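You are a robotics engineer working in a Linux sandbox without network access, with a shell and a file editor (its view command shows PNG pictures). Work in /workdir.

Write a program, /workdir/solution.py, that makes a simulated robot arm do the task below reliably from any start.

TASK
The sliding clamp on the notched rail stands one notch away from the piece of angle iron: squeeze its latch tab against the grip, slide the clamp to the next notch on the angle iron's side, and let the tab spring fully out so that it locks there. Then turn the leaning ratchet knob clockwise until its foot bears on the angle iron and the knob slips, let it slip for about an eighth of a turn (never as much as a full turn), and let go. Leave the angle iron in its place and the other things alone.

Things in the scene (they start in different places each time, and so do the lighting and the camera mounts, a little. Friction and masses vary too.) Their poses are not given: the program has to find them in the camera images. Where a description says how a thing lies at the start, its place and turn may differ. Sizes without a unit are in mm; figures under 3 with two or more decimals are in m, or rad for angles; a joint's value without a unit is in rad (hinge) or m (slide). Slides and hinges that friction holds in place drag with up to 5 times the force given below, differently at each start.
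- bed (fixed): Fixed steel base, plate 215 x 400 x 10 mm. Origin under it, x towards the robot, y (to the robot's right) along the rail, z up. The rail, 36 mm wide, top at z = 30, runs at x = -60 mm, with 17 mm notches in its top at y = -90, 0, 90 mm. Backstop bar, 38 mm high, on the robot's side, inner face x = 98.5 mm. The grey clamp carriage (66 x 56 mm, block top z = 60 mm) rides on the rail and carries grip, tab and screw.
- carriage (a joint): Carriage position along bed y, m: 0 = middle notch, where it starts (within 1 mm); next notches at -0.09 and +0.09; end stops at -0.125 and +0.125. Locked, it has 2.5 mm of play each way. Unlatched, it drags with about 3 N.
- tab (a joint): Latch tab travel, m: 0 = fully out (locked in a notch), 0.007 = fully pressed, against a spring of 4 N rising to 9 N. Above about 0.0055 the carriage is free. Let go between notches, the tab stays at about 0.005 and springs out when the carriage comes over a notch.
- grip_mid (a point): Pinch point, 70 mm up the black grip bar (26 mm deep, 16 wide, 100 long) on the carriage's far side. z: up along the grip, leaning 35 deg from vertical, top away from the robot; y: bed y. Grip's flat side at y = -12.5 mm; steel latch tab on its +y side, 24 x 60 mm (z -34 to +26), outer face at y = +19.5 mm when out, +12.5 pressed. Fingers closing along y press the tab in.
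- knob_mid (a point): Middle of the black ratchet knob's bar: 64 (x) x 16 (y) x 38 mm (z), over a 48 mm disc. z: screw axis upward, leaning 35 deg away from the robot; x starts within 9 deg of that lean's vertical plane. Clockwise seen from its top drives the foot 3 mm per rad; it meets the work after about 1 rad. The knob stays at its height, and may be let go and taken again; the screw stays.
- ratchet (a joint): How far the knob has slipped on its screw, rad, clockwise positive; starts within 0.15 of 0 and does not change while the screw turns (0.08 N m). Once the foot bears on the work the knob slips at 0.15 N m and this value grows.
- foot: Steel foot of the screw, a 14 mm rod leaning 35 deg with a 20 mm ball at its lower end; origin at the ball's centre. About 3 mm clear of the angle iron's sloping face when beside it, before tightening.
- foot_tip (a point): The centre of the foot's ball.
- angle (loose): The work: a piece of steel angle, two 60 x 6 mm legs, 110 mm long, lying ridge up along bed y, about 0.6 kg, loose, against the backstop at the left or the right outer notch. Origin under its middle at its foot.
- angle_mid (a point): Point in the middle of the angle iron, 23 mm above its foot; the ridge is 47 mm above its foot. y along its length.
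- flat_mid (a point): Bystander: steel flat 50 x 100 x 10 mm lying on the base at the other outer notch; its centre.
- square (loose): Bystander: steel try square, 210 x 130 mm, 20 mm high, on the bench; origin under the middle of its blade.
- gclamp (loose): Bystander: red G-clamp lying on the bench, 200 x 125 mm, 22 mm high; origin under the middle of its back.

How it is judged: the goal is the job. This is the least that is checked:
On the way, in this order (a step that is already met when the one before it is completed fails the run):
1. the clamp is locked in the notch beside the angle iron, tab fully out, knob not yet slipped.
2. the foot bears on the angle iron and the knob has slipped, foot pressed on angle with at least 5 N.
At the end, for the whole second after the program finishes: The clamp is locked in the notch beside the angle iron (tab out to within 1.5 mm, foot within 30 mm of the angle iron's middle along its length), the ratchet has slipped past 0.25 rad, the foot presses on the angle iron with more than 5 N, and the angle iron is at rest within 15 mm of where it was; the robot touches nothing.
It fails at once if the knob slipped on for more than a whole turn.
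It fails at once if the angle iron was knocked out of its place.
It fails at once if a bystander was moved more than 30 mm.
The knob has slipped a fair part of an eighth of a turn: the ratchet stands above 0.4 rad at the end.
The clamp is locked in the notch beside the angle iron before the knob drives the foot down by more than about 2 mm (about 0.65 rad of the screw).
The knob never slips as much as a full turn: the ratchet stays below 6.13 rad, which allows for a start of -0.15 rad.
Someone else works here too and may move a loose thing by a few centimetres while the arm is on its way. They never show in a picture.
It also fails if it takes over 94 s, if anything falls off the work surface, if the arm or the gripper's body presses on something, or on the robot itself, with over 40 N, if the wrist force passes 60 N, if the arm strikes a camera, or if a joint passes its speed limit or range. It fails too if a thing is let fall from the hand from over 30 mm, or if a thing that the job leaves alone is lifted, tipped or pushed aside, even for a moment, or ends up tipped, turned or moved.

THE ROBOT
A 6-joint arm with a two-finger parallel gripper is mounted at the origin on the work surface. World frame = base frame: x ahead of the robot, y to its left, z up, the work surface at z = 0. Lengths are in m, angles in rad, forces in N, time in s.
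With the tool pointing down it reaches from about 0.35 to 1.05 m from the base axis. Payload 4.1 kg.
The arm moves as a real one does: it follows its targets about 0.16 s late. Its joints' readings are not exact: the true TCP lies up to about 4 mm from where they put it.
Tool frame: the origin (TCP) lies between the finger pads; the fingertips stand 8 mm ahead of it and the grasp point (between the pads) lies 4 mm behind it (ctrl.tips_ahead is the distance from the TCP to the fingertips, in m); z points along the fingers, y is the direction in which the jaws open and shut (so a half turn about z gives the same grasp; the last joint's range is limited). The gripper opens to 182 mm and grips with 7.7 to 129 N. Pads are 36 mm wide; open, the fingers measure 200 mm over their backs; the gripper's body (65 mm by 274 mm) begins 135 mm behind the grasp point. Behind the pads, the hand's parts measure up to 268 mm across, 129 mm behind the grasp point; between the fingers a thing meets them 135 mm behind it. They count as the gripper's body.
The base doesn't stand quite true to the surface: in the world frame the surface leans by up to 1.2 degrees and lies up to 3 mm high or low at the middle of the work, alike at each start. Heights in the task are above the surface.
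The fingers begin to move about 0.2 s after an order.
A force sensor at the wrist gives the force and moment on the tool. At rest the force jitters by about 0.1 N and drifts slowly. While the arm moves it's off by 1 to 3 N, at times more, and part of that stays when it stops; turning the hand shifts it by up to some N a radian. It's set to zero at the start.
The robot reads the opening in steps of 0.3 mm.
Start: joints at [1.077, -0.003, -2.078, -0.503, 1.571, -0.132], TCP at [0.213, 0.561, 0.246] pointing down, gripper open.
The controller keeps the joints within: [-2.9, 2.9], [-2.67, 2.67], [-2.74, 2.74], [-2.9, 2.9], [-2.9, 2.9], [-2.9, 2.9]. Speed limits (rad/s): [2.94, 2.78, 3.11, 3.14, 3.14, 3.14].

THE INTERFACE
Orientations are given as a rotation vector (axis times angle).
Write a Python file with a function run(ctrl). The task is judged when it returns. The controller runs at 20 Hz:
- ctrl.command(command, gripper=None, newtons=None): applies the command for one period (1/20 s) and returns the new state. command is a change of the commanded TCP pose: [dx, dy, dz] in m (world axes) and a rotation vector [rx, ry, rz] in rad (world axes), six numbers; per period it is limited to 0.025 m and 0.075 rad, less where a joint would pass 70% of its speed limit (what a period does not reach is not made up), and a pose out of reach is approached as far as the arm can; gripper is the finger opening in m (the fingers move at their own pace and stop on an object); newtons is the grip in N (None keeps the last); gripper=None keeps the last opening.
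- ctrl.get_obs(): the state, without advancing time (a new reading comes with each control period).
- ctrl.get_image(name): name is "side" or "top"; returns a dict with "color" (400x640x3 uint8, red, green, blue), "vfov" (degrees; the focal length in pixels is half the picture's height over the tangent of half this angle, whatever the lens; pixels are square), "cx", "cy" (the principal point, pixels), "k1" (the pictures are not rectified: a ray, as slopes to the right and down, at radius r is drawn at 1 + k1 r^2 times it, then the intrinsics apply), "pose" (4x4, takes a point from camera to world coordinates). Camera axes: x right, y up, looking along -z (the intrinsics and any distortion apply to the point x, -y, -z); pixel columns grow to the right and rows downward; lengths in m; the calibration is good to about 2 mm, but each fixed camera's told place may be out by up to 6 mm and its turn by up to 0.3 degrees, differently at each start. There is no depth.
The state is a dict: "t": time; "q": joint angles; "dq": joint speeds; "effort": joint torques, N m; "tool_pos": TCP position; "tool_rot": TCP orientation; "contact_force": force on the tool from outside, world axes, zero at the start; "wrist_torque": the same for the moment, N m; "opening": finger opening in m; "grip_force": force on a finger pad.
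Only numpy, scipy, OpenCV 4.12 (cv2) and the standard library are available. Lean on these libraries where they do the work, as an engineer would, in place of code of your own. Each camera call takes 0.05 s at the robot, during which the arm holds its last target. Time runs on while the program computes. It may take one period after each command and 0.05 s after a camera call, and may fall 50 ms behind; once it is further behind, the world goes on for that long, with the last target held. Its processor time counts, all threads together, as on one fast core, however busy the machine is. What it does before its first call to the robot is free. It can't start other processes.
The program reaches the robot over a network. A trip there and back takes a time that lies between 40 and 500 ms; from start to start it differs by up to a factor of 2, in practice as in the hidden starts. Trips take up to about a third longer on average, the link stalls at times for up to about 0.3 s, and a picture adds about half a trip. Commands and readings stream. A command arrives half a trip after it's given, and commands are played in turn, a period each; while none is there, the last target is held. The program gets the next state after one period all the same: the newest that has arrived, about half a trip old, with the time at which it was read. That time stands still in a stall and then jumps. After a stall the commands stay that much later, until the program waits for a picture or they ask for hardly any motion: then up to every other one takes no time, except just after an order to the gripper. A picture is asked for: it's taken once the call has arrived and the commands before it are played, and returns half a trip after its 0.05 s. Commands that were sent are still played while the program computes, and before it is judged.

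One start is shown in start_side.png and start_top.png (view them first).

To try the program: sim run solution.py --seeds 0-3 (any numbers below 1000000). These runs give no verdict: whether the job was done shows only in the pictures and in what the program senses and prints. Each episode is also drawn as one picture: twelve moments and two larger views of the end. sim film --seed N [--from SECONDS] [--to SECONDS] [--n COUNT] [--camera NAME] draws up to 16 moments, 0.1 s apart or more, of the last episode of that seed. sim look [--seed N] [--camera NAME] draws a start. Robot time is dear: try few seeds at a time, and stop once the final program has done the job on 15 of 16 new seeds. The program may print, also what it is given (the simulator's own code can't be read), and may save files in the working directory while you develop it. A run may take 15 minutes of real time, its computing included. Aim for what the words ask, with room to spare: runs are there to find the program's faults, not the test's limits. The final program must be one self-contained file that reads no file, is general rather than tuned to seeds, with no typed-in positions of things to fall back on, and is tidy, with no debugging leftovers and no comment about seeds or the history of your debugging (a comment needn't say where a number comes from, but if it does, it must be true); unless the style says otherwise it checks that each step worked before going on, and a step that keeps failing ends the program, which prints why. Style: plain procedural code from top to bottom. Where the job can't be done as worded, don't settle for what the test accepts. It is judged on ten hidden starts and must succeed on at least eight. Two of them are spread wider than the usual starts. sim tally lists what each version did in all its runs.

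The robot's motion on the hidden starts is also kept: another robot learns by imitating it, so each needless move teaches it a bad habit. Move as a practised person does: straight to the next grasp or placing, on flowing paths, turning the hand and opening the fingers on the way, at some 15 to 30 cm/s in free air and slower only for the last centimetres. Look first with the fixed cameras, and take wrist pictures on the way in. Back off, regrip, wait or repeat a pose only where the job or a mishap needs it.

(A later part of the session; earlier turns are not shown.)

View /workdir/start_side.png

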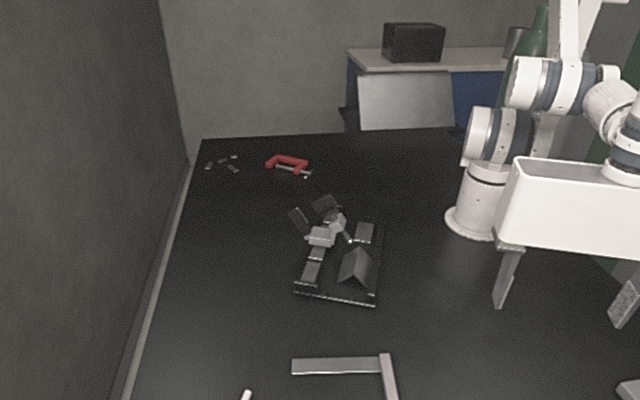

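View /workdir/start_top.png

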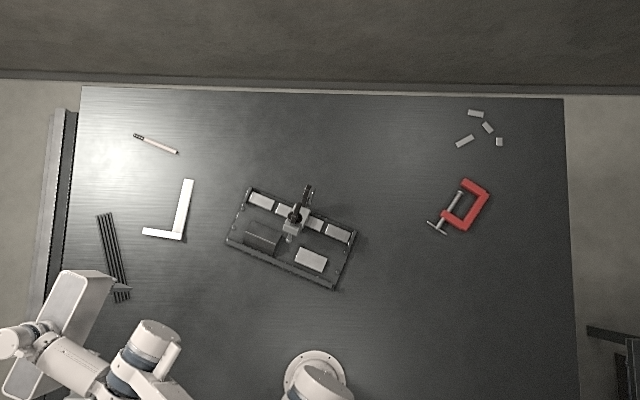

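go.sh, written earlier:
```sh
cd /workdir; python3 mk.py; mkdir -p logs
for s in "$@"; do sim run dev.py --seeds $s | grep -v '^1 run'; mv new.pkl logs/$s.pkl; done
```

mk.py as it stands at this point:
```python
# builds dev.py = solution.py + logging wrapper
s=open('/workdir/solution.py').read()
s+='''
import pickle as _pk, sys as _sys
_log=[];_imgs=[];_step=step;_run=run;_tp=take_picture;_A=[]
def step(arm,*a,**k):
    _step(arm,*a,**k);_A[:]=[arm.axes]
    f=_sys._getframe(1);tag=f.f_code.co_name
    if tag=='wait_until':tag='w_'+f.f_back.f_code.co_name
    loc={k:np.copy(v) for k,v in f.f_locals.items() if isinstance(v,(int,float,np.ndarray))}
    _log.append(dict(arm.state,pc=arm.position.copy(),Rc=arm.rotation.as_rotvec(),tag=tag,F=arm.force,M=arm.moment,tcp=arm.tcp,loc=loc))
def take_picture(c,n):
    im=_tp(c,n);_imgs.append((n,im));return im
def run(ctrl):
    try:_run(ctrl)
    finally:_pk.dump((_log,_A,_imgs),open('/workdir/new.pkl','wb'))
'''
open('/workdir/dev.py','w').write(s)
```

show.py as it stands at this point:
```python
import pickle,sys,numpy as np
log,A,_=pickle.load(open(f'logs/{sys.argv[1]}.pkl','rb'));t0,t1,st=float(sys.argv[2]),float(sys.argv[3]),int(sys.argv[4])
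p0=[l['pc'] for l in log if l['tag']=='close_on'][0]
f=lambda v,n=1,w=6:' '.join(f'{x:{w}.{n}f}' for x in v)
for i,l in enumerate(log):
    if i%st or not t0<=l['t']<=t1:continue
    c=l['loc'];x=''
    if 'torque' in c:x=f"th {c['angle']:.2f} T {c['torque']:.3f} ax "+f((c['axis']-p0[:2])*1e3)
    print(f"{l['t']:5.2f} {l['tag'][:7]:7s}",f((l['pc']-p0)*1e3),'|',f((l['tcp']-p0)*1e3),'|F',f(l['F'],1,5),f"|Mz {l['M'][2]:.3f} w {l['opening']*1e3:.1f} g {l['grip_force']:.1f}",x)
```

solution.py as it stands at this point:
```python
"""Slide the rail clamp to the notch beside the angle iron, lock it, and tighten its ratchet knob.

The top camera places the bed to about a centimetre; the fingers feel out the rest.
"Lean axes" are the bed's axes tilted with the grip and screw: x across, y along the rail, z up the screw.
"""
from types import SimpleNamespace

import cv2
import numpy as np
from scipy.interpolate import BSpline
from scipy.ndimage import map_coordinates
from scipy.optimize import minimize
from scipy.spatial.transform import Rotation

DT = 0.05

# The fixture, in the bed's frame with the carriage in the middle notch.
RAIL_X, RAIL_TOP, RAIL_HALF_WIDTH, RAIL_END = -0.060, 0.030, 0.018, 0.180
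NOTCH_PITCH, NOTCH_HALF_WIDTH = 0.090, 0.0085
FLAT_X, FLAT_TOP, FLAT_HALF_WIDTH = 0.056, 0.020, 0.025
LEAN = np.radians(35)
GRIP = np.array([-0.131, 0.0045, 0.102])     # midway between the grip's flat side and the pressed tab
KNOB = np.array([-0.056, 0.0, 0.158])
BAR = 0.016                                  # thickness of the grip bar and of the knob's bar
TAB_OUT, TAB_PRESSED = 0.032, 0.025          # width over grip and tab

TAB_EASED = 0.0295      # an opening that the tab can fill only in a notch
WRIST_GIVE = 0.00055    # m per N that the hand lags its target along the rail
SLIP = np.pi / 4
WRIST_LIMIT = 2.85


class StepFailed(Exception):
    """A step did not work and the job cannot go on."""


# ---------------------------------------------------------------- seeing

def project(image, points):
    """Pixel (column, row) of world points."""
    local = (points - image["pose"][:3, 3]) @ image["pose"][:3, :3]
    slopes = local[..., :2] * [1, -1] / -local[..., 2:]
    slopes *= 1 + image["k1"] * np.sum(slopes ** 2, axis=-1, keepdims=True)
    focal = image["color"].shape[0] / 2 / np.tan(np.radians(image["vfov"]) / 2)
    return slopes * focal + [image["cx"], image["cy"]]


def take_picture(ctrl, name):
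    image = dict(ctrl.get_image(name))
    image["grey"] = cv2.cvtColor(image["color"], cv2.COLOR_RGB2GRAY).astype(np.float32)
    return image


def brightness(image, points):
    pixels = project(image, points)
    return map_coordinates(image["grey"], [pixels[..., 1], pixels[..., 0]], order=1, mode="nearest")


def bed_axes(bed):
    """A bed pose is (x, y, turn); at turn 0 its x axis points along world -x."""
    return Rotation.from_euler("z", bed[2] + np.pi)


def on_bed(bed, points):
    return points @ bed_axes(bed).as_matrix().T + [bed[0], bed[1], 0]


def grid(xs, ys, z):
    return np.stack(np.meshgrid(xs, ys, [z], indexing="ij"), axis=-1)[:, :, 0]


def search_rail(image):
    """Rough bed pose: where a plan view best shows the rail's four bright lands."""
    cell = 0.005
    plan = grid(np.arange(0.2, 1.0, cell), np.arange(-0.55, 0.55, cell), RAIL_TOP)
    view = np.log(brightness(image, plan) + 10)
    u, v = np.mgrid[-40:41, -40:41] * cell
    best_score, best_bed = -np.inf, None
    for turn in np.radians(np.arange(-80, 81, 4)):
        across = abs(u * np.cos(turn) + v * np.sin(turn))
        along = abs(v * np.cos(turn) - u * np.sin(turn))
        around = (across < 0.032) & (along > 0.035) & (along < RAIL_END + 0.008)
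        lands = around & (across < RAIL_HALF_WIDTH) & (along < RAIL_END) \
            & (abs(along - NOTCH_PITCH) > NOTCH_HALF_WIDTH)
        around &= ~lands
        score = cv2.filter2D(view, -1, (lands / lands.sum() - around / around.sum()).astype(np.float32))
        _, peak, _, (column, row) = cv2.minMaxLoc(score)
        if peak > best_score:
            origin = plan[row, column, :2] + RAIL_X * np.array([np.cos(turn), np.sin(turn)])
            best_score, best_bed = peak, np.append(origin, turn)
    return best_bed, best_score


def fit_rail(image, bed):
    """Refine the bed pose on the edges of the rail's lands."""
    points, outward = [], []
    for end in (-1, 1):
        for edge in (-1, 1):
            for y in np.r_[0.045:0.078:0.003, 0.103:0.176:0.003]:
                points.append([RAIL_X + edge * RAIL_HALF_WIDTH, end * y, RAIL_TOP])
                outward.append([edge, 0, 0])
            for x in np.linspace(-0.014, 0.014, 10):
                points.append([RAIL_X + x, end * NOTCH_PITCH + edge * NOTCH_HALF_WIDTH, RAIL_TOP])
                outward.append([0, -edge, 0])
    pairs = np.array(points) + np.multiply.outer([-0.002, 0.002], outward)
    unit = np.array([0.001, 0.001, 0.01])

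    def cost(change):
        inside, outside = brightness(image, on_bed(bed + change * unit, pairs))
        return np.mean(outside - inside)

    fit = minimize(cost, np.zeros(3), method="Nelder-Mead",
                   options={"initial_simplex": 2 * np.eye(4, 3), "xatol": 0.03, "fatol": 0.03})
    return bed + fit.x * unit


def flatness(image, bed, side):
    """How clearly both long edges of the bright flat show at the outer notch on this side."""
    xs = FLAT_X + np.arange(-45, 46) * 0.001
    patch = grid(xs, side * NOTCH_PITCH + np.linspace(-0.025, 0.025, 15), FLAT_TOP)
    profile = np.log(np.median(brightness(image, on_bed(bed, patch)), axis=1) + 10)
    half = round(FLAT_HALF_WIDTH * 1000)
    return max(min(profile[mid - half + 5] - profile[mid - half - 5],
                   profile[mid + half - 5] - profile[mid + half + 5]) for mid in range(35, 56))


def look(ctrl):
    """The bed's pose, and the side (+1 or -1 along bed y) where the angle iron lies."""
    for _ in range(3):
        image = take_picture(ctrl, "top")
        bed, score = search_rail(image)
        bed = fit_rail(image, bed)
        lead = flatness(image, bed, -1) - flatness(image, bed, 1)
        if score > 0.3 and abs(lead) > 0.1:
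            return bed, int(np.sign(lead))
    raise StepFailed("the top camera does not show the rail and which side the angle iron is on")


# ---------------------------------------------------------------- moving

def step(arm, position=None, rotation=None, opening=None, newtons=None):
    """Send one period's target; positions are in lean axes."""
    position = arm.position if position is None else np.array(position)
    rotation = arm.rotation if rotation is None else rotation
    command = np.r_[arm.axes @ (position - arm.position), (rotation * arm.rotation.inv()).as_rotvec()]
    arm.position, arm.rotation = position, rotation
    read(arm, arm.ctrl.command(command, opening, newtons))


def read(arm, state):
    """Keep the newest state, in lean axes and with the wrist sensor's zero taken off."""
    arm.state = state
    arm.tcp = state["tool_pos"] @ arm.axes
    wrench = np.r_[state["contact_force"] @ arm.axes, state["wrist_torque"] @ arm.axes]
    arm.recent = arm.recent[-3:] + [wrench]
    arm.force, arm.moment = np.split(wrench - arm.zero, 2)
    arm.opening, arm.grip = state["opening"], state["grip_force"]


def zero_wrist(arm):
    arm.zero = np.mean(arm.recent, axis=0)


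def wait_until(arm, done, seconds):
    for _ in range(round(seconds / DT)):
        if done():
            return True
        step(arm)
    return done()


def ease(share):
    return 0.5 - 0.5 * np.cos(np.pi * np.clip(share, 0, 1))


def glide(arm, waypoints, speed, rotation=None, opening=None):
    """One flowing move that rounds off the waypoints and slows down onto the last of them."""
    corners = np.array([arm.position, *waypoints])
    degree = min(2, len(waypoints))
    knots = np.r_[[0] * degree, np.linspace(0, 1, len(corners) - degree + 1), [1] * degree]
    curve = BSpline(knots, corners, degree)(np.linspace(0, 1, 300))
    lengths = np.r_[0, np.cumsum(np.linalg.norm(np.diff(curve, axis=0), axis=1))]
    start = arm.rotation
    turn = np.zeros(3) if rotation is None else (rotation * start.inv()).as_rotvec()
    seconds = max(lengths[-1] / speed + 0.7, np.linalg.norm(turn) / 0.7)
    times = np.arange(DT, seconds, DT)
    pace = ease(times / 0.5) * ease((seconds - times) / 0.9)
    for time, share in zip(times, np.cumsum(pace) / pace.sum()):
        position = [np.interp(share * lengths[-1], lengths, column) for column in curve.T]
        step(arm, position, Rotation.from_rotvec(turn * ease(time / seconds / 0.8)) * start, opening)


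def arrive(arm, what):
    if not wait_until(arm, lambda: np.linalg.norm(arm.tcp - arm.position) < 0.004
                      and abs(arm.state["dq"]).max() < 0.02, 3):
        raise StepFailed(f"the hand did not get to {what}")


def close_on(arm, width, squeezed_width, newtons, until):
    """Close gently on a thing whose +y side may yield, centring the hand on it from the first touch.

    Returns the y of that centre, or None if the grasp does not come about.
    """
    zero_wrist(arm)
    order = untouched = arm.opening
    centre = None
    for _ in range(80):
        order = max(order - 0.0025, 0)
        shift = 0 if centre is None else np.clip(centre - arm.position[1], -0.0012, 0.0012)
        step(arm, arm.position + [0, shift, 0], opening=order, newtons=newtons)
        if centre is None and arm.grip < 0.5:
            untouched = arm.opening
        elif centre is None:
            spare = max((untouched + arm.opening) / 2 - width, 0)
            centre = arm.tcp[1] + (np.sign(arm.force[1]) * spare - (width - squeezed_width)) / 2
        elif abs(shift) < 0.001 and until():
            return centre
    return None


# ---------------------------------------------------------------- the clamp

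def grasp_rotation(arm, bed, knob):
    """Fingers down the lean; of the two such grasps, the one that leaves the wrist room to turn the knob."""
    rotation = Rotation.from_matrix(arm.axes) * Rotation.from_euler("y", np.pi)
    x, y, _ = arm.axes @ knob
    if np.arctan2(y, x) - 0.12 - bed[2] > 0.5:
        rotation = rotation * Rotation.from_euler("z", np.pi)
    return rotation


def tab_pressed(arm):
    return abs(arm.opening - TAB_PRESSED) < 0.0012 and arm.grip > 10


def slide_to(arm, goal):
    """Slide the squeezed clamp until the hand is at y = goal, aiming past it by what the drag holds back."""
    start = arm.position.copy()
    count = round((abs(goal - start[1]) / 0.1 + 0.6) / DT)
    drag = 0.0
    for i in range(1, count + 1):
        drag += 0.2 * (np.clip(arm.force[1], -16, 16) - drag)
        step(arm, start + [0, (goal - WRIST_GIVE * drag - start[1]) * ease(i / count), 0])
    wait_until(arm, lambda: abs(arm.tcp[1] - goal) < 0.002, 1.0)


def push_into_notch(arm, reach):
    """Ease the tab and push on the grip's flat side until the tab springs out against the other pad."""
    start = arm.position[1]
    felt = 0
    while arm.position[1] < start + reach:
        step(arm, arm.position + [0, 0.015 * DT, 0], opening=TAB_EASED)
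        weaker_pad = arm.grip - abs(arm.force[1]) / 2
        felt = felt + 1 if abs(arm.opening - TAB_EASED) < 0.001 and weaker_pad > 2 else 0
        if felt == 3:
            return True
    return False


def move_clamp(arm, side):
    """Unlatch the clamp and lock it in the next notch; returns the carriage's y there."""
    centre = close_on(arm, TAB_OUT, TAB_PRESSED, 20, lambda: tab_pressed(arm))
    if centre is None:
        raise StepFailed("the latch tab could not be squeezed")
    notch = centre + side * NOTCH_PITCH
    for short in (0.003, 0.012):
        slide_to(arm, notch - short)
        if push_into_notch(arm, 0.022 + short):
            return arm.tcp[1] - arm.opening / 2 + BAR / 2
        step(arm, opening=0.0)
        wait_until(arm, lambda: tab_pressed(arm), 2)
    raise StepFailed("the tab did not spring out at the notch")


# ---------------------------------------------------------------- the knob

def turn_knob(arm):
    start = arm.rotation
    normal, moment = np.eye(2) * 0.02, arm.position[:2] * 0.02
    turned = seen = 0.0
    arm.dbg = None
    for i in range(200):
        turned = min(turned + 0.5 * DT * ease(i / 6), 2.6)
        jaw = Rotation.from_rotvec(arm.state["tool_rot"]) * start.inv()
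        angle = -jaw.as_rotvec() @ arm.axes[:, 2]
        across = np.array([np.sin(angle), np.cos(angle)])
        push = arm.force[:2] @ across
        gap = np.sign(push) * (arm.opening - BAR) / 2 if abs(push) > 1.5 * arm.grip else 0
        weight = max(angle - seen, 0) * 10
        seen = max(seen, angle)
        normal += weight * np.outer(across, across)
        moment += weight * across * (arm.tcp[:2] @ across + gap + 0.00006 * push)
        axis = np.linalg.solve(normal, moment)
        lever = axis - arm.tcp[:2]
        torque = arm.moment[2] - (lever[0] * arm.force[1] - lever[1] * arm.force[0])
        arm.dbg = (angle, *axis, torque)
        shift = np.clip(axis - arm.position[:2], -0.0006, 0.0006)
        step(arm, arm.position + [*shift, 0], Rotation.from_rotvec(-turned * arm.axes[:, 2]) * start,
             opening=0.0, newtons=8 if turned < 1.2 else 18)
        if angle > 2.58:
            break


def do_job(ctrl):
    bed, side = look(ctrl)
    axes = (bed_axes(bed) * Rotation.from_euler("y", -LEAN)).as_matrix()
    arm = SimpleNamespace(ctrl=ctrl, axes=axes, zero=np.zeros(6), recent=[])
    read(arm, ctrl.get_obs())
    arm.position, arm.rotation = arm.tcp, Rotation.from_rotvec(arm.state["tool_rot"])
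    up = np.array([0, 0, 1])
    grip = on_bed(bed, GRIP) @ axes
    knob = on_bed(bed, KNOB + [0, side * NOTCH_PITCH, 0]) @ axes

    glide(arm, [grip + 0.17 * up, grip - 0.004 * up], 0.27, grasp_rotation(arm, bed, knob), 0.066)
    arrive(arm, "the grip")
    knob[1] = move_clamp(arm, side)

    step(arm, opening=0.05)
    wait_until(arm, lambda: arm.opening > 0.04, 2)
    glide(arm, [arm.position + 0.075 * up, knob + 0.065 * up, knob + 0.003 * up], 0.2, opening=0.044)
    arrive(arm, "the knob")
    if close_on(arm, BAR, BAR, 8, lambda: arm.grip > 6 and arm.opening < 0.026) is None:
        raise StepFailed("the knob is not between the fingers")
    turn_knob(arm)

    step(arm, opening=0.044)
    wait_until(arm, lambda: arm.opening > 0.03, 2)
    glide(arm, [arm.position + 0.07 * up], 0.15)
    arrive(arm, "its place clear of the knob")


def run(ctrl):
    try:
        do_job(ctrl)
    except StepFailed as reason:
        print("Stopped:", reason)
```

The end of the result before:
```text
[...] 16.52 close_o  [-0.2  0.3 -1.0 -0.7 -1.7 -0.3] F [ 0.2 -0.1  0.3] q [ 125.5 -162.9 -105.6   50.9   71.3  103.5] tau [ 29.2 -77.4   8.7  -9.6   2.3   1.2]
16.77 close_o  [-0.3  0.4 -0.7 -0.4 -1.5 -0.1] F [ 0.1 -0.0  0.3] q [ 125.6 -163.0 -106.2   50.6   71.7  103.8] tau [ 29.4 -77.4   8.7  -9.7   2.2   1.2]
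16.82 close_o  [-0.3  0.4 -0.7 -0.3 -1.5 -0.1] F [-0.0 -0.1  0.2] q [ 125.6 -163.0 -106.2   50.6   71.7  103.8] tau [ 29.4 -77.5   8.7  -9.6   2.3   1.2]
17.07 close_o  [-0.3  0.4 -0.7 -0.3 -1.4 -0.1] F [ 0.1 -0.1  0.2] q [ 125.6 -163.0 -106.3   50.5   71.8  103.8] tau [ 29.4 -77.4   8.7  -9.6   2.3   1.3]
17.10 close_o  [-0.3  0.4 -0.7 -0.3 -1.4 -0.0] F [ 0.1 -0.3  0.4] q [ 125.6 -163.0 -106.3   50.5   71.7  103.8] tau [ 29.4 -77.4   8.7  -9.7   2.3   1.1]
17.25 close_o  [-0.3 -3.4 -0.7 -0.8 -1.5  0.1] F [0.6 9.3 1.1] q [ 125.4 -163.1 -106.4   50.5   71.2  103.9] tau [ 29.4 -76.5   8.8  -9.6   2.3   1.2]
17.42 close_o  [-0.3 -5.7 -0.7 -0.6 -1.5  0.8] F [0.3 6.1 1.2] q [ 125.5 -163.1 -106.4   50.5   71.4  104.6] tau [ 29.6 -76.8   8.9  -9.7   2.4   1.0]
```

```bash
cd /workdir; python3 - <<'E'
import pickle,numpy as np
from scipy.spatial.transform import Rotation as Rot
from scipy.optimize import least_squares
D=[]
for s in (0,5):
    log,A,_=pickle.load(open(f'logs/{s}.pkl','rb'));D+=log[::5]
P=np.array([l['tool_pos'] for l in D]);Z=np.array([Rot.from_rotvec(l['tool_rot']).as_matrix()[:,2] for l in D]);q=np.array([l['q'] for l in D])
def f(x):
    W=P-x[0]*Z;return np.arctan2(W[:,1],W[:,0])-np.arcsin(x[1]/np.hypot(W[:,0],W[:,1]))-q[:,0]
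r=least_squares(f,[.3,.08]);print(r.x,abs(r.fun).max())
E
python3 - <<'E'
s=open('/workdir/solution.py').read()
a=s.index('# ---------------------------------------------------------------- moving')
head=s[:a].replace("from scipy.interpolate import BSpline\n","")
c0=head.index('TAB_EASED');c1=head.index('class StepFailed')
head=head[:c0]+'''TAB_EASED = 0.0295                           # an opening that the tab can fill only in a notch
KNOB_CAGE = 0.019                            # an opening that drives the knob without clamping it
SLIP = np.pi / 4

# The arm.
WRIST_BEHIND_TCP, WRIST_OFFSET = 0.33, 0.078
WRIST_LIMIT = 2.86
HAND_FLEX = 0.00003                          # m per N, not shown by the joints
UP = np.array([0.0, 0.0, 1.0])


'''+head[c1:]
body='''# ---------------------------------------------------------------- moving

def step(arm, position=None, turn=(0, 0, 0), opening=None, newtons=None):
    """Send one period's target position and change of turn, both in lean axes."""
    position = arm.position if position is None else np.array(position)
    command = np.r_[arm.axes @ (position - arm.position), arm.axes @ turn]
    arm.position = position
    arm.sent.append(position)
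    read(arm, arm.ctrl.command(command, opening, newtons))


def read(arm, state):
    """Keep the newest state, in lean axes and with the wrist sensor's zero taken off."""
    arm.state = state
    arm.tcp = state["tool_pos"] @ arm.axes
    wrench = np.r_[state["contact_force"] @ arm.axes, state["wrist_torque"] @ arm.axes]
    arm.wrenches.append(wrench)
    arm.force, arm.moment = np.split(wrench - arm.zero, 2)
    arm.opening, arm.grip = state["opening"], state["grip_force"]


def wait_until(arm, done, seconds, failure):
    for _ in range(round(seconds / DT)):
        if done():
            return
        step(arm)
    raise StepFailed(failure)


def progress(time, start, end):
    """From 0 at start to 1 at end, speeding up and slowing down over at most 0.7 s each."""
    ramp = min(0.7, (end - start) / 2)
    run_up, run_out = np.clip([time - start, time - end + ramp], 0, ramp)
    cruise = np.clip(time - start - ramp, 0, end - start - 2 * ramp)
    wave = ramp / np.pi * (np.sin(np.pi * run_out / ramp) - np.sin(np.pi * run_up / ramp))
    return ((run_up + run_out + wave) / 2 + cruise) / (end - start - ramp)


def glide(arm, goal, turn, opening, rise, descent):
    """One flowing move: up the lean, across while turning, and down the lean onto the goal."""
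    start = arm.position
    across = goal + (descent - rise) * UP - start
    set_off = 0.3 if rise else 0.0
    crossed = set_off + 0.7 + max(np.linalg.norm(across) / 0.28, np.linalg.norm(turn) / 1.4)
    end = crossed + 0.35 + 2 * descent
    turned, delays = 0.0, []
    for time in np.arange(DT, end + DT, DT):
        share = progress(time, set_off, crossed)
        height = rise * progress(time, 0, 0.7) - descent * progress(time, crossed - 0.6, end)
        step(arm, start + share * across + height * UP, (share - turned) * turn, opening)
        turned = share
        if np.linalg.norm(arm.force) > 30:
            raise StepFailed("the hand ran into something")
        if np.linalg.norm(arm.sent[-1] - arm.sent[-2]) > 0.2 * DT:
            delays.append(np.argmin(np.linalg.norm(arm.sent[:-40:-1] - arm.tcp, axis=1)))
    if len(delays) > 10:
        arm.delay = int(np.median(delays))


def let_go(arm, position, opening):
    """Open the fingers and drop the lead that the target has gained on the hand against friction."""
    start = arm.position
    for time in np.arange(1, 7) * DT:
        step(arm, start + (position - start) * progress(time, 0, 6 * DT), opening=opening)


def wrist_angle(arm, position):
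    """The last joint's angle with the fingers down the lean at this position and tool x away from the robot."""
    x, y, _ = arm.axes @ (position + WRIST_BEHIND_TCP * UP)
    arm_turn = np.arctan2(y, x) - np.arcsin(WRIST_OFFSET / np.hypot(x, y))
    bed_turn = np.arctan2(arm.axes[0, 1], -arm.axes[1, 1])
    return np.arctan(np.cos(LEAN) * np.tan(arm_turn - bed_turn))


def hand_angle(arm, near):
    """How far the jaws are turned clockwise from the rail, as the value nearest to a guess."""
    x, y, _ = Rotation.from_rotvec(arm.state["tool_rot"]).as_matrix()[:, 1] @ arm.axes
    return near + (np.arctan2(x, y) - near + np.pi / 2) % np.pi - np.pi / 2


# ---------------------------------------------------------------- the clamp

def tab_pressed(arm):
    return abs(arm.opening - TAB_PRESSED) < 0.0012 and arm.grip > 8


def squeeze_tab(arm):
    """Close gently on grip and tab; returns the y of the pinch's middle, as felt at the first touch."""
    order = untouched = arm.opening
    middle = None
    for _ in range(80):
        order = max(order - 0.0025, 0)
        shift = 0 if middle is None else np.clip(middle - arm.position[1], -0.0015, 0.0015)
        step(arm, arm.position + [0, shift, 0], opening=order, newtons=20)
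        if middle is None and arm.grip < 0.3:
            untouched = arm.opening
            arm.zero = np.mean(arm.wrenches[-5:-1], axis=0)
        elif middle is None:
            spare = max((untouched + arm.opening) / 2 - TAB_OUT, 0)
            middle = arm.tcp[1] + (np.sign(arm.force[1]) * spare - (TAB_OUT - TAB_PRESSED)) / 2
        elif tab_pressed(arm):
            return middle
        elif order == 0 and abs(arm.force[1]) > 10:
            middle += np.sign(arm.force[1]) * 0.0005      # a side load binds the latch
    raise StepFailed("the latch tab could not be squeezed")


def slide(arm, goal, direction, opening, creep, done):
    """Slide along the rail towards y = goal, and creep on from there until done().

    The joints' friction holds the hand well short of its target, so the way that is left is reckoned
    from where the hand is, less the commands that it has yet to answer.
    """
    start, speed = arm.position[1], 0.0
    for _ in range(round(6 / DT)):
        expected = arm.tcp[1] + arm.position[1] - arm.sent[-1 - arm.delay][1]
        speed = min(speed + 0.015, np.clip(4 * direction * (goal - expected), creep, 0.12))
        unlatched = abs(arm.position[1] - start) > 0.025
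        fingers = {"opening": opening, "newtons": 10} if unlatched else {}
        step(arm, arm.position + [0, direction * speed * DT, 0], **fingers)
        if done():
            return True
        if direction * (arm.tcp[1] - goal) > 0.012 or abs(arm.force[1]) > 35:
            break
    return False


def tab_sprung(arm):
    """At the eased opening, only a tab that has found a notch loads both pads."""
    weaker_pad = arm.grip - abs(arm.force[1]) / 2
    return TAB_EASED - 0.001 < arm.opening < TAB_OUT and weaker_pad > 2.5


def move_clamp(arm, side):
    """Unlatch the clamp and lock it in the next notch; returns the carriage's y there.

    A push on the tab would hold it in, so the last millimetres are always pushed on the grip's flat side.
    """
    notch = squeeze_tab(arm) + side * NOTCH_PITCH
    ease = (TAB_EASED - TAB_PRESSED) / 2
    for beyond in (0.002, 0.010):
        if arm.tcp[1] > notch:
            slide(arm, notch - beyond, -1, 0.0, 0.004, lambda: arm.tcp[1] < notch - beyond + 0.002)
            let_go(arm, np.array([arm.position[0], arm.tcp[1] + 0.004, arm.position[2]]), TAB_EASED)
        if slide(arm, notch + ease - 0.002, 1, TAB_EASED, 0.010, lambda: tab_sprung(arm)):
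            return
        step(arm, opening=0.0, newtons=20)
        wait_until(arm, lambda: tab_pressed(arm), 2, "the latch tab could not be squeezed again")
    raise StepFailed("the tab did not spring out at the notch")


def release_clamp(arm):
    """Let the tab fully out; returns the carriage's y."""
    flat_side = arm.tcp[1] - arm.opening / 2
    let_go(arm, np.array([arm.position[0], flat_side + TAB_OUT / 2, arm.position[2]]), 0.060)
    for _ in range(round(2 / DT)):
        if arm.grip > 1 and arm.opening < TAB_OUT:
            flat_side = arm.tcp[1] - arm.opening / 2 + HAND_FLEX * arm.force[1]
        if arm.opening > TAB_OUT + 0.004 and arm.grip < 1:
            return flat_side + BAR / 2
        step(arm)
    raise StepFailed("the fingers did not let go of the grip")


# ---------------------------------------------------------------- the knob

def pinch_knob(arm):
    step(arm, opening=0.0, newtons=8)
    for _ in range(round(2.5 / DT)):
        if arm.grip > 5:
            break
        if arm.grip < 0.3:
            arm.zero = np.mean(arm.wrenches[-5:-1], axis=0)
        step(arm)
    if arm.grip < 5 or arm.opening < BAR - 0.002:
        raise StepFailed("the knob is not between the fingers")


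def track_axis(arm, knob, angle):
    """Refine the screw's place: it lies in the bar's middle plane, which the pads feel as they turn."""
    across = np.array([np.sin(angle), np.cos(angle)])
    push = arm.force[:2] @ across
    one_pad = abs(push) > 1.5 * arm.grip
    if arm.grip < 5 or (one_pad and knob.caged):
        return
    offset = HAND_FLEX * push + one_pad * np.sign(push) * (arm.opening - BAR) / 2
    knob.spread += np.eye(2) * 0.0002 ** 2
    gain = knob.spread @ across / (across @ knob.spread @ across + 0.0015 ** 2)
    knob.axis += gain * ((arm.tcp[:2] - knob.axis) @ across + offset)
    knob.spread -= np.outer(gain, across @ knob.spread)


def slip_onset(angles, torques):
    """The angle at which the torque, having risen with the foot's load, levelled off; None if it has not."""
    angles, torques = np.array(angles), np.array(torques)
    running = (angles > angles[0] + 0.2) & (angles < 1.1)
    last = angles > angles[-1] - 0.2
    if angles[-1] < 1.2 or last.sum() < 4 or not running.any():
        return None
    base, level = np.median(torques[running]), np.median(torques[last])
    if level < max(base + 0.045, 0.12) or np.polyfit(angles[last], torques[last], 1)[0] > 0.3:
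        return None
    rise = np.flatnonzero(torques < (base + level) / 2)[-1]
    topped = np.flatnonzero(torques[rise:] > level - 0.1 * (level - base))
    return angles[rise + topped[0]] if len(topped) else None


def turn_knob(arm, knob):
    """Turn clockwise until the knob has slipped enough or the wrist is at its end; returns the slip."""
    angle = hand_angle(arm, knob.order)
    wrist_end = angle + WRIST_LIMIT - arm.state["q"][5]
    top_speed, speed, onset = min(0.65, 0.4 / (arm.delay * DT)), 0.0, None
    for _ in range(round(12 / DT)):
        angle = hand_angle(arm, angle)
        if not knob.angles or angle > knob.angles[-1] + 0.005:
            track_axis(arm, knob, angle)
            lever = knob.axis - arm.tcp[:2]
            torque = arm.moment[2] - lever[0] * arm.force[1] + lever[1] * arm.force[0]
            knob.angles.append(angle)
            knob.torques.append(torque)
            onset = slip_onset(knob.angles, knob.torques)
        goal = min(wrist_end, 3.6 if onset is None else onset + SLIP)
        if angle > goal - 0.05:
            break
        speed = np.clip(min(speed + 0.12, 6 * (goal - knob.order)), 0, top_speed)
        knob.order += speed * DT
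        knob.caged = knob.order > 1.1
        axis = knob.axis.copy()
        shift = np.clip(knob.axis - arm.position[:2], -0.0008, 0.0008)
        fingers = {"opening": KNOB_CAGE, "newtons": 26} if knob.caged else {}
        step(arm, arm.position + [*shift, 0], -speed * DT * UP, **fingers)
    return 0.0 if onset is None else knob.order - onset


def do_job(ctrl):
    bed, side = look(ctrl)
    axes = (bed_axes(bed) * Rotation.from_euler("y", -LEAN)).as_matrix()
    arm = SimpleNamespace(ctrl=ctrl, axes=axes, zero=np.zeros(6), wrenches=[], delay=10)
    read(arm, ctrl.get_obs())
    arm.position, arm.sent = arm.tcp, [arm.tcp]
    grip = on_bed(bed, GRIP) @ axes - 0.004 * UP
    place = on_bed(bed, KNOB + [0, side * NOTCH_PITCH, 0]) @ axes + 0.002 * UP

    # Of the two grasps half a turn apart, take the one with the wrist wound back wherever it can reach that.
    wound = wrist_angle(arm, grip) - np.pi > -WRIST_LIMIT
    grasp = Rotation.from_matrix(axes) * Rotation.from_euler("x" if wound else "y", np.pi)
    turn = (grasp * Rotation.from_rotvec(arm.state["tool_rot"]).inv()).as_rotvec() @ axes
    glide(arm, grip, turn, 0.066, 0, 0.12)
    move_clamp(arm, side)
    place[1] = release_clamp(arm)

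    # The knob takes about 3 rad. Where the wrist cannot wind back far enough to meet its bar squarely,
    # the closing fingers turn it the rest of the way.
    wrist = wrist_angle(arm, place)
    wind = wrist > -0.1
    ahead = max(np.pi - WRIST_LIMIT - wrist, 0) if wind else 0.0
    glide(arm, place, (np.pi * (int(wind) - int(wound)) - ahead) * UP, 0.056 + 0.04 * ahead, 0.065, 0.052)
    knob = SimpleNamespace(axis=place[:2].copy(), spread=np.diag([0.006, 0.002]) ** 2,
                           order=ahead, caged=False, angles=[], torques=[])
    pinch_knob(arm)
    slip = turn_knob(arm, knob)
    print("slip", round(slip, 2), "side", side, "wrist", round(wrist, 2), "delay", arm.delay)
    #REV
    let_go(arm, arm.position, 0.050)
    start = arm.position
    for time in np.arange(1, 19) * DT:
        step(arm, start + 0.07 * progress(time, 0, 0.9) * UP)
    wait_until(arm, lambda: arm.tcp[2] > start[2] + 0.06, 3, "the hand did not get clear of the knob")


def run(ctrl):
    try:
        do_job(ctrl)
    except StepFailed as reason:
        print("Stopped:", reason)
'''
open('/workdir/solution.py','w').write(head+body)
E
python3 - <<'E'
s=open('/workdir/mk.py').read()
s=s.replace("Rc=arm.rotation.as_rotvec(),","")
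s=s.replace("s+='''","""import os
if os.environ.get('REV'): s=s.replace('    #REV\\n','''    for _i in range(int(knob.order/.025)+6):
        angle=hand_angle(arm,knob.order);knob.order-=.025;axis=knob.axis;lever=knob.axis-arm.tcp[:2];torque=arm.moment[2]-lever[0]*arm.force[1]+lever[1]*arm.force[0]
        step(arm,None,.025*UP)
''')
s+='''""",1)
open('/workdir/mk.py','w').write(s)
s=open('/workdir/show.py').read().replace("'close_on'","'squeeze_tab'").replace('''g {l['grip_force']:.1f}"''','''g {l['grip_force']:.1f} q6 {l['q'][5]:.2f}"''')
open('/workdir/show.py','w').write(s)
E
```

```text
[0.30754 0.0787 ] 4.440892098500626e-16
```

```bash
cd /workdir; sed -i 's/= 0.33, 0.078/= 0.3075, 0.0787/' solution.py
cat > plot.py <<'E'
import pickle,sys,numpy as np,cv2
def panel(x,ys,lo,hi,title,xs,W=640,H=210):
    im=np.full((H,W,3),255,'u1');x=np.array(x);x0,x1=x.min(),x.max()+1e-6
    X=lambda v:((v-x0)/(x1-x0)*(W-10)+5);Y=lambda v:H-12-(v-lo)/(hi-lo)*(H-26)
    for g in np.arange(np.ceil(x0/xs)*xs,x1,xs):cv2.line(im,(int(X(g)),0),(int(X(g)),H),(225,)*3);cv2.putText(im,f'{g:g}',(int(X(g)),H-2),0,.35,0)
    for g in np.linspace(lo,hi,6):cv2.line(im,(0,int(Y(g))),(W,int(Y(g))),(225,)*3);cv2.putText(im,f'{g:g}',(0,int(Y(g))),0,.35,0)
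    for y,c in zip(ys,[(0,0,220),(0,160,0),(220,0,0),(0,0,0),(200,0,200),(0,160,200)]):cv2.polylines(im,[np.c_[X(x),Y(np.array(y))].astype('i4')],False,c,1,cv2.LINE_AA)
    cv2.putText(im,title,(40,11),0,.42,0);return im
rows=[]
for s in sys.argv[1:]:
    log,A,_=pickle.load(open(f'logs/{s}.pkl','rb'));g=lambda L,k:np.array([l[k] for l in L])
    i0=[i for i,l in enumerate(log) if l['tag']=='squeeze_tab'][0];i1=[i for i,l in enumerate(log) if l['tag']=='glide' and i>i0]
    L=log[i0:(i1[0]+15 if i1 else None)];y=g(L,'tcp')[:,1]*1e3;y0=y[0];F=g(L,'F');sd=np.sign(y[-1]-y0)
    a=panel(g(L,'t'),[F[:,0],F[:,1],F[:,2],g(L,'opening')*1e3,(y-y0)*sd-90,(g(L,'pc')[:,1]*1e3-y0)*sd-90],-40,60,f'{s} side {sd:+.0f}: Fxyz(rgb) w(k) |y|-90(m) cmd(y)',1)
    L=[l for l in log if 'torque' in l['loc']]
    if not L:rows.append(np.hstack([a,a*0,a*0]));continue
    c=lambda k:np.array([l['loc'][k] for l in L]);F=g(L,'F');ax=c('axis')*1e3;p=g(L,'tcp')[:,:2]*1e3;a0=g(L,'pc')[0,:2]*1e3
    b=panel(c('angle'),[c('torque'),g(L,'M')[:,2],g(L,'opening')*10-.16,g(L,'grip_force')/100],-.2,.8,'torque(r) Mz(g) (w-16)/100(b) grip/100(k)',.5)
    d=panel(c('angle'),[F[:,0],F[:,1],F[:,2],(ax-a0)[:,0]*4,(p-ax)[:,0]*10,(p-ax)[:,1]*10],-50,50,'Fxyz, 4*axis x(k), 10*(tcp-axis) x(m) y(y)',.5)
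    rows.append(np.hstack([a,b,d]))
cv2.imwrite('z.png',np.vstack(rows))
E
REV=1 bash go.sh 0 5 11; python3 plot.py 0 5 11
```

View /workdir/z.png

```text
seed 0: stopped at 24.69 s: the force at the wrist passed 60 N (24.69 s, 0.23 s of it while the program computed)
  peaks (forces smoothed over 0.04 s; joint_speed as a share of its limit): {'wrist_N': 60.29, 'joint_speed': 0.44}
  printed:
    slip 0.79 side -1 wrist 0.14 delay 8
seed 0 drawn, picture: /workdir/pics/film_26_0.png
seed 5: ran (24.19 s, 0.17 s of it while the program computed)
  peaks (forces smoothed over 0.04 s; joint_speed as a share of its limit): {'wrist_N': 53.48, 'joint_speed': 0.21}
  printed:
    slip 0.78 side 1 wrist -0.27 delay 8
seed 5 drawn, picture: /workdir/pics/film_27_5.png
seed 11: stopped at 17.06 s: the force at the wrist passed 60 N (17.06 s, 0.1 s of it while the program computed)
  peaks (forces smoothed over 0.04 s; joint_speed as a share of its limit): {'wrist_N': 60.04, 'joint_speed': 0.44}
seed 11 drawn, picture: /workdir/pics/film_28_11.png
```

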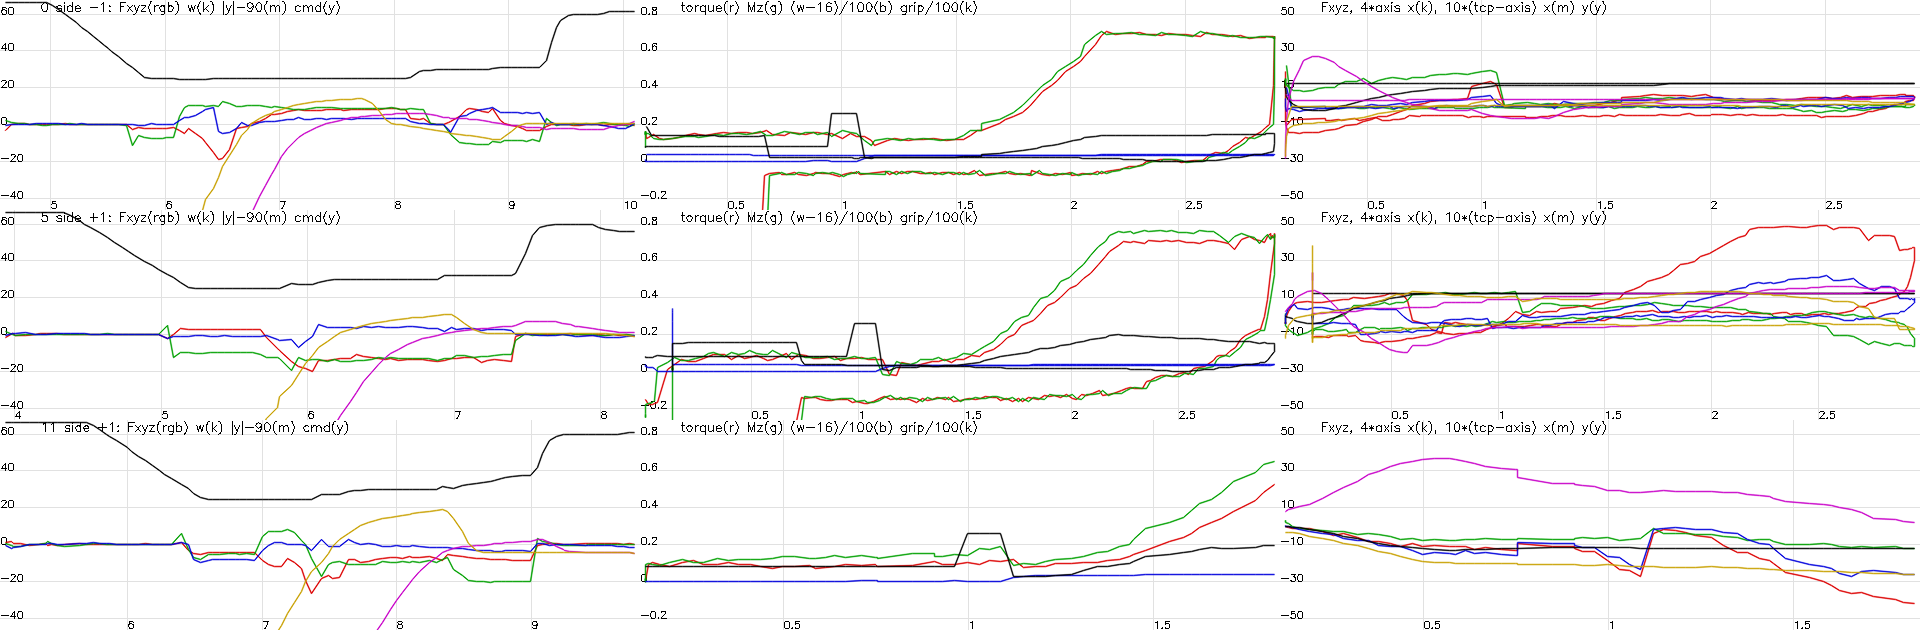

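```bash
cd /workdir; python3 - <<'E'
s=open('solution.py').read()
a=s.index('def track_axis');b=s.index('def slip_onset')
s=s[:a]+'''def track_axis(arm, knob, angle):
    """Refine the screw's place: it lies in the bar's middle plane, which the pads feel as they turn."""
    across = np.array([np.sin(angle), np.cos(angle)])
    push = arm.force[:2] @ across
    one_pad = abs(push) > 1.5 * arm.grip
    caged = knob.order > CAGE_FROM and arm.opening > KNOB_CAGE - 0.002
    if arm.grip < 5 or (one_pad and caged):
        return
    offset = HAND_FLEX * push + one_pad * np.sign(push) * (arm.opening - BAR) / 2
    knob.spread += np.diag([0.0002, 0.0004]) ** 2         # the carriage has play along y
    gain = knob.spread @ across / (across @ knob.spread @ across + 0.001 ** 2)
    knob.axis += gain * ((arm.tcp[:2] - knob.axis) @ across + offset)
    knob.spread -= np.outer(gain, across @ knob.spread)


'''+s[b:]
a=s.index('def turn_knob');b=s.index('def do_job')
s=s[:a]+'''def turn_knob(arm, knob):
    """Turn clockwise until the knob has slipped enough or the wrist is at its end; returns the slip."""
    angle = hand_angle(arm, knob.order)
    wrist_end = angle + WRIST_LIMIT - arm.state["q"][5]
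    lag = arm.delay * DT
    top_speed, speed, onset = min(0.65, 0.27 / lag), 0.0, None
    for _ in range(round(25 / DT)):
        angle = hand_angle(arm, angle)
        track_axis(arm, knob, angle)
        lever = knob.axis - arm.tcp[:2]
        torque = arm.moment[2] - lever[0] * arm.force[1] + lever[1] * arm.force[0]
        skew = (arm.opening - BAR) / PAD_WIDTH if angle > CAGE_FROM else 0.0
        if not knob.angles or angle - skew > knob.angles[-1] + 0.005:
            knob.angles.append(angle - skew)
            knob.torques.append(torque)
            onset = slip_onset(knob.angles, knob.torques)
        goal = min(wrist_end, 3.6 if onset is None else onset + SLIP + skew)
        if angle > goal - 0.05:
            break

        load = np.linalg.norm(arm.force)
        if angle > CAGE_FROM and (torque > 0.2 or load > 12):
            drift = 0.00007 / lag * (arm.force - np.clip(arm.force, -5, 5))
            haste = (36 - load) / 20
        else:
            drift = np.append(4 * (knob.axis - expected(arm)[:2]), 0)
            haste = 1.6 - abs(lever[0]) / 0.002 if knob.order > 1.0 else 1
        speed = np.clip(min(speed + 0.12, 6 * (goal - knob.order)), 0, top_speed * np.clip(haste, 0.1, 1))
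        knob.order += speed * DT
        axis = knob.axis.copy()
        step(arm, arm.position + np.clip(drift, -0.02, 0.02) * DT, -speed * DT * UP,
             KNOB_CAGE if knob.order > CAGE_FROM else 0.0, 18 if knob.order > CAGE_FROM + 0.2 else 8)
    return 0.0 if onset is None else knob.order - skew - onset


'''+s[b:]
s=s.replace("order=ahead, caged=False,","order=ahead,")
s=s.replace("SLIP = np.pi / 4","CAGE_FROM = 1.25                             # the turn at which the light pinch gives way to it\nSLIP = np.pi / 4")
s=s.replace("UP = np.array","PAD_WIDTH = 0.036\nUP = np.array")
s=s.replace('''def wait_until''','''def expected(arm):
    """Where the hand will be once it has answered the commands that are under way."""
    return arm.tcp + arm.position - arm.sent[-1 - arm.delay]


def wait_until''')
s=s.replace('''        expected = arm.tcp[1] + arm.position[1] - arm.sent[-1 - arm.delay][1]
''','').replace("(goal - expected)","(goal - expected(arm)[1])")
s=s.replace("KNOB = np.array([-0.056, 0.0, 0.158])","KNOB = np.array([-0.0545, 0.0, 0.159])")
s=s.replace("np.diag([0.006, 0.002])","np.diag([0.005, 0.002])")
open('solution.py','w').write(s)
E
sed -i 's/(p-ax)\[:,1\]\*10\]/(p-ax)[:,1]*10]/' plot.py
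bash go.sh 5 11 13 17; python3 plot.py 5 11 13 17
```

View /workdir/z.png

```text
seed 5: ran (18.14 s, 0.09 s of it while the program computed)
  peaks (forces smoothed over 0.04 s; joint_speed as a share of its limit): {'wrist_N': 26.17, 'joint_speed': 0.21}
  printed:
    slip 0.78 side 1 wrist -0.27 delay 8
seed 5 drawn, picture: /workdir/pics/film_29_5.png
seed 11: ran (6.05 s, 0.19 s of it while the program computed)
  peaks (forces smoothed over 0.04 s; joint_speed as a share of its limit): {'wrist_N': 41.32, 'joint_speed': 0.25}
  printed:
    Stopped: the hand ran into something
seed 11 drawn, picture: /workdir/pics/film_30_11.png
seed 13: ran (24.02 s, 0.23 s of it while the program computed)
  peaks (forces smoothed over 0.04 s; joint_speed as a share of its limit): {'wrist_N': 29.76, 'joint_speed': 0.44}
  printed:
    slip 0.78 side -1 wrist 0.1 delay 11
seed 13 drawn, picture: /workdir/pics/film_31_13.png
seed 17: ran (20.82 s, 0.23 s of it while the program computed)
  peaks (forces smoothed over 0.04 s; joint_speed as a share of its limit): {'wrist_N': 39.56, 'joint_speed': 0.24}
  printed:
    slip 0.79 side 1 wrist -0.14 delay 10
seed 17 drawn, picture: /workdir/pics/film_32_17.png
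Traceback (most recent call last):
  File "/workdir/plot.py", line 12, in <module>
    i0=[i for i,l in enumerate(log) if l['tag']=='squeeze_tab'][0];i1=[i for i,l in enumerate(log) if l['tag']=='glide' and i>i0]
       ~~~~~~~~~~~~~~~~~~~~~~~~~~~~~~~~~~~~~~~~~~~~~~~~~~~~~~~~^^^
IndexError: list index out of range
```

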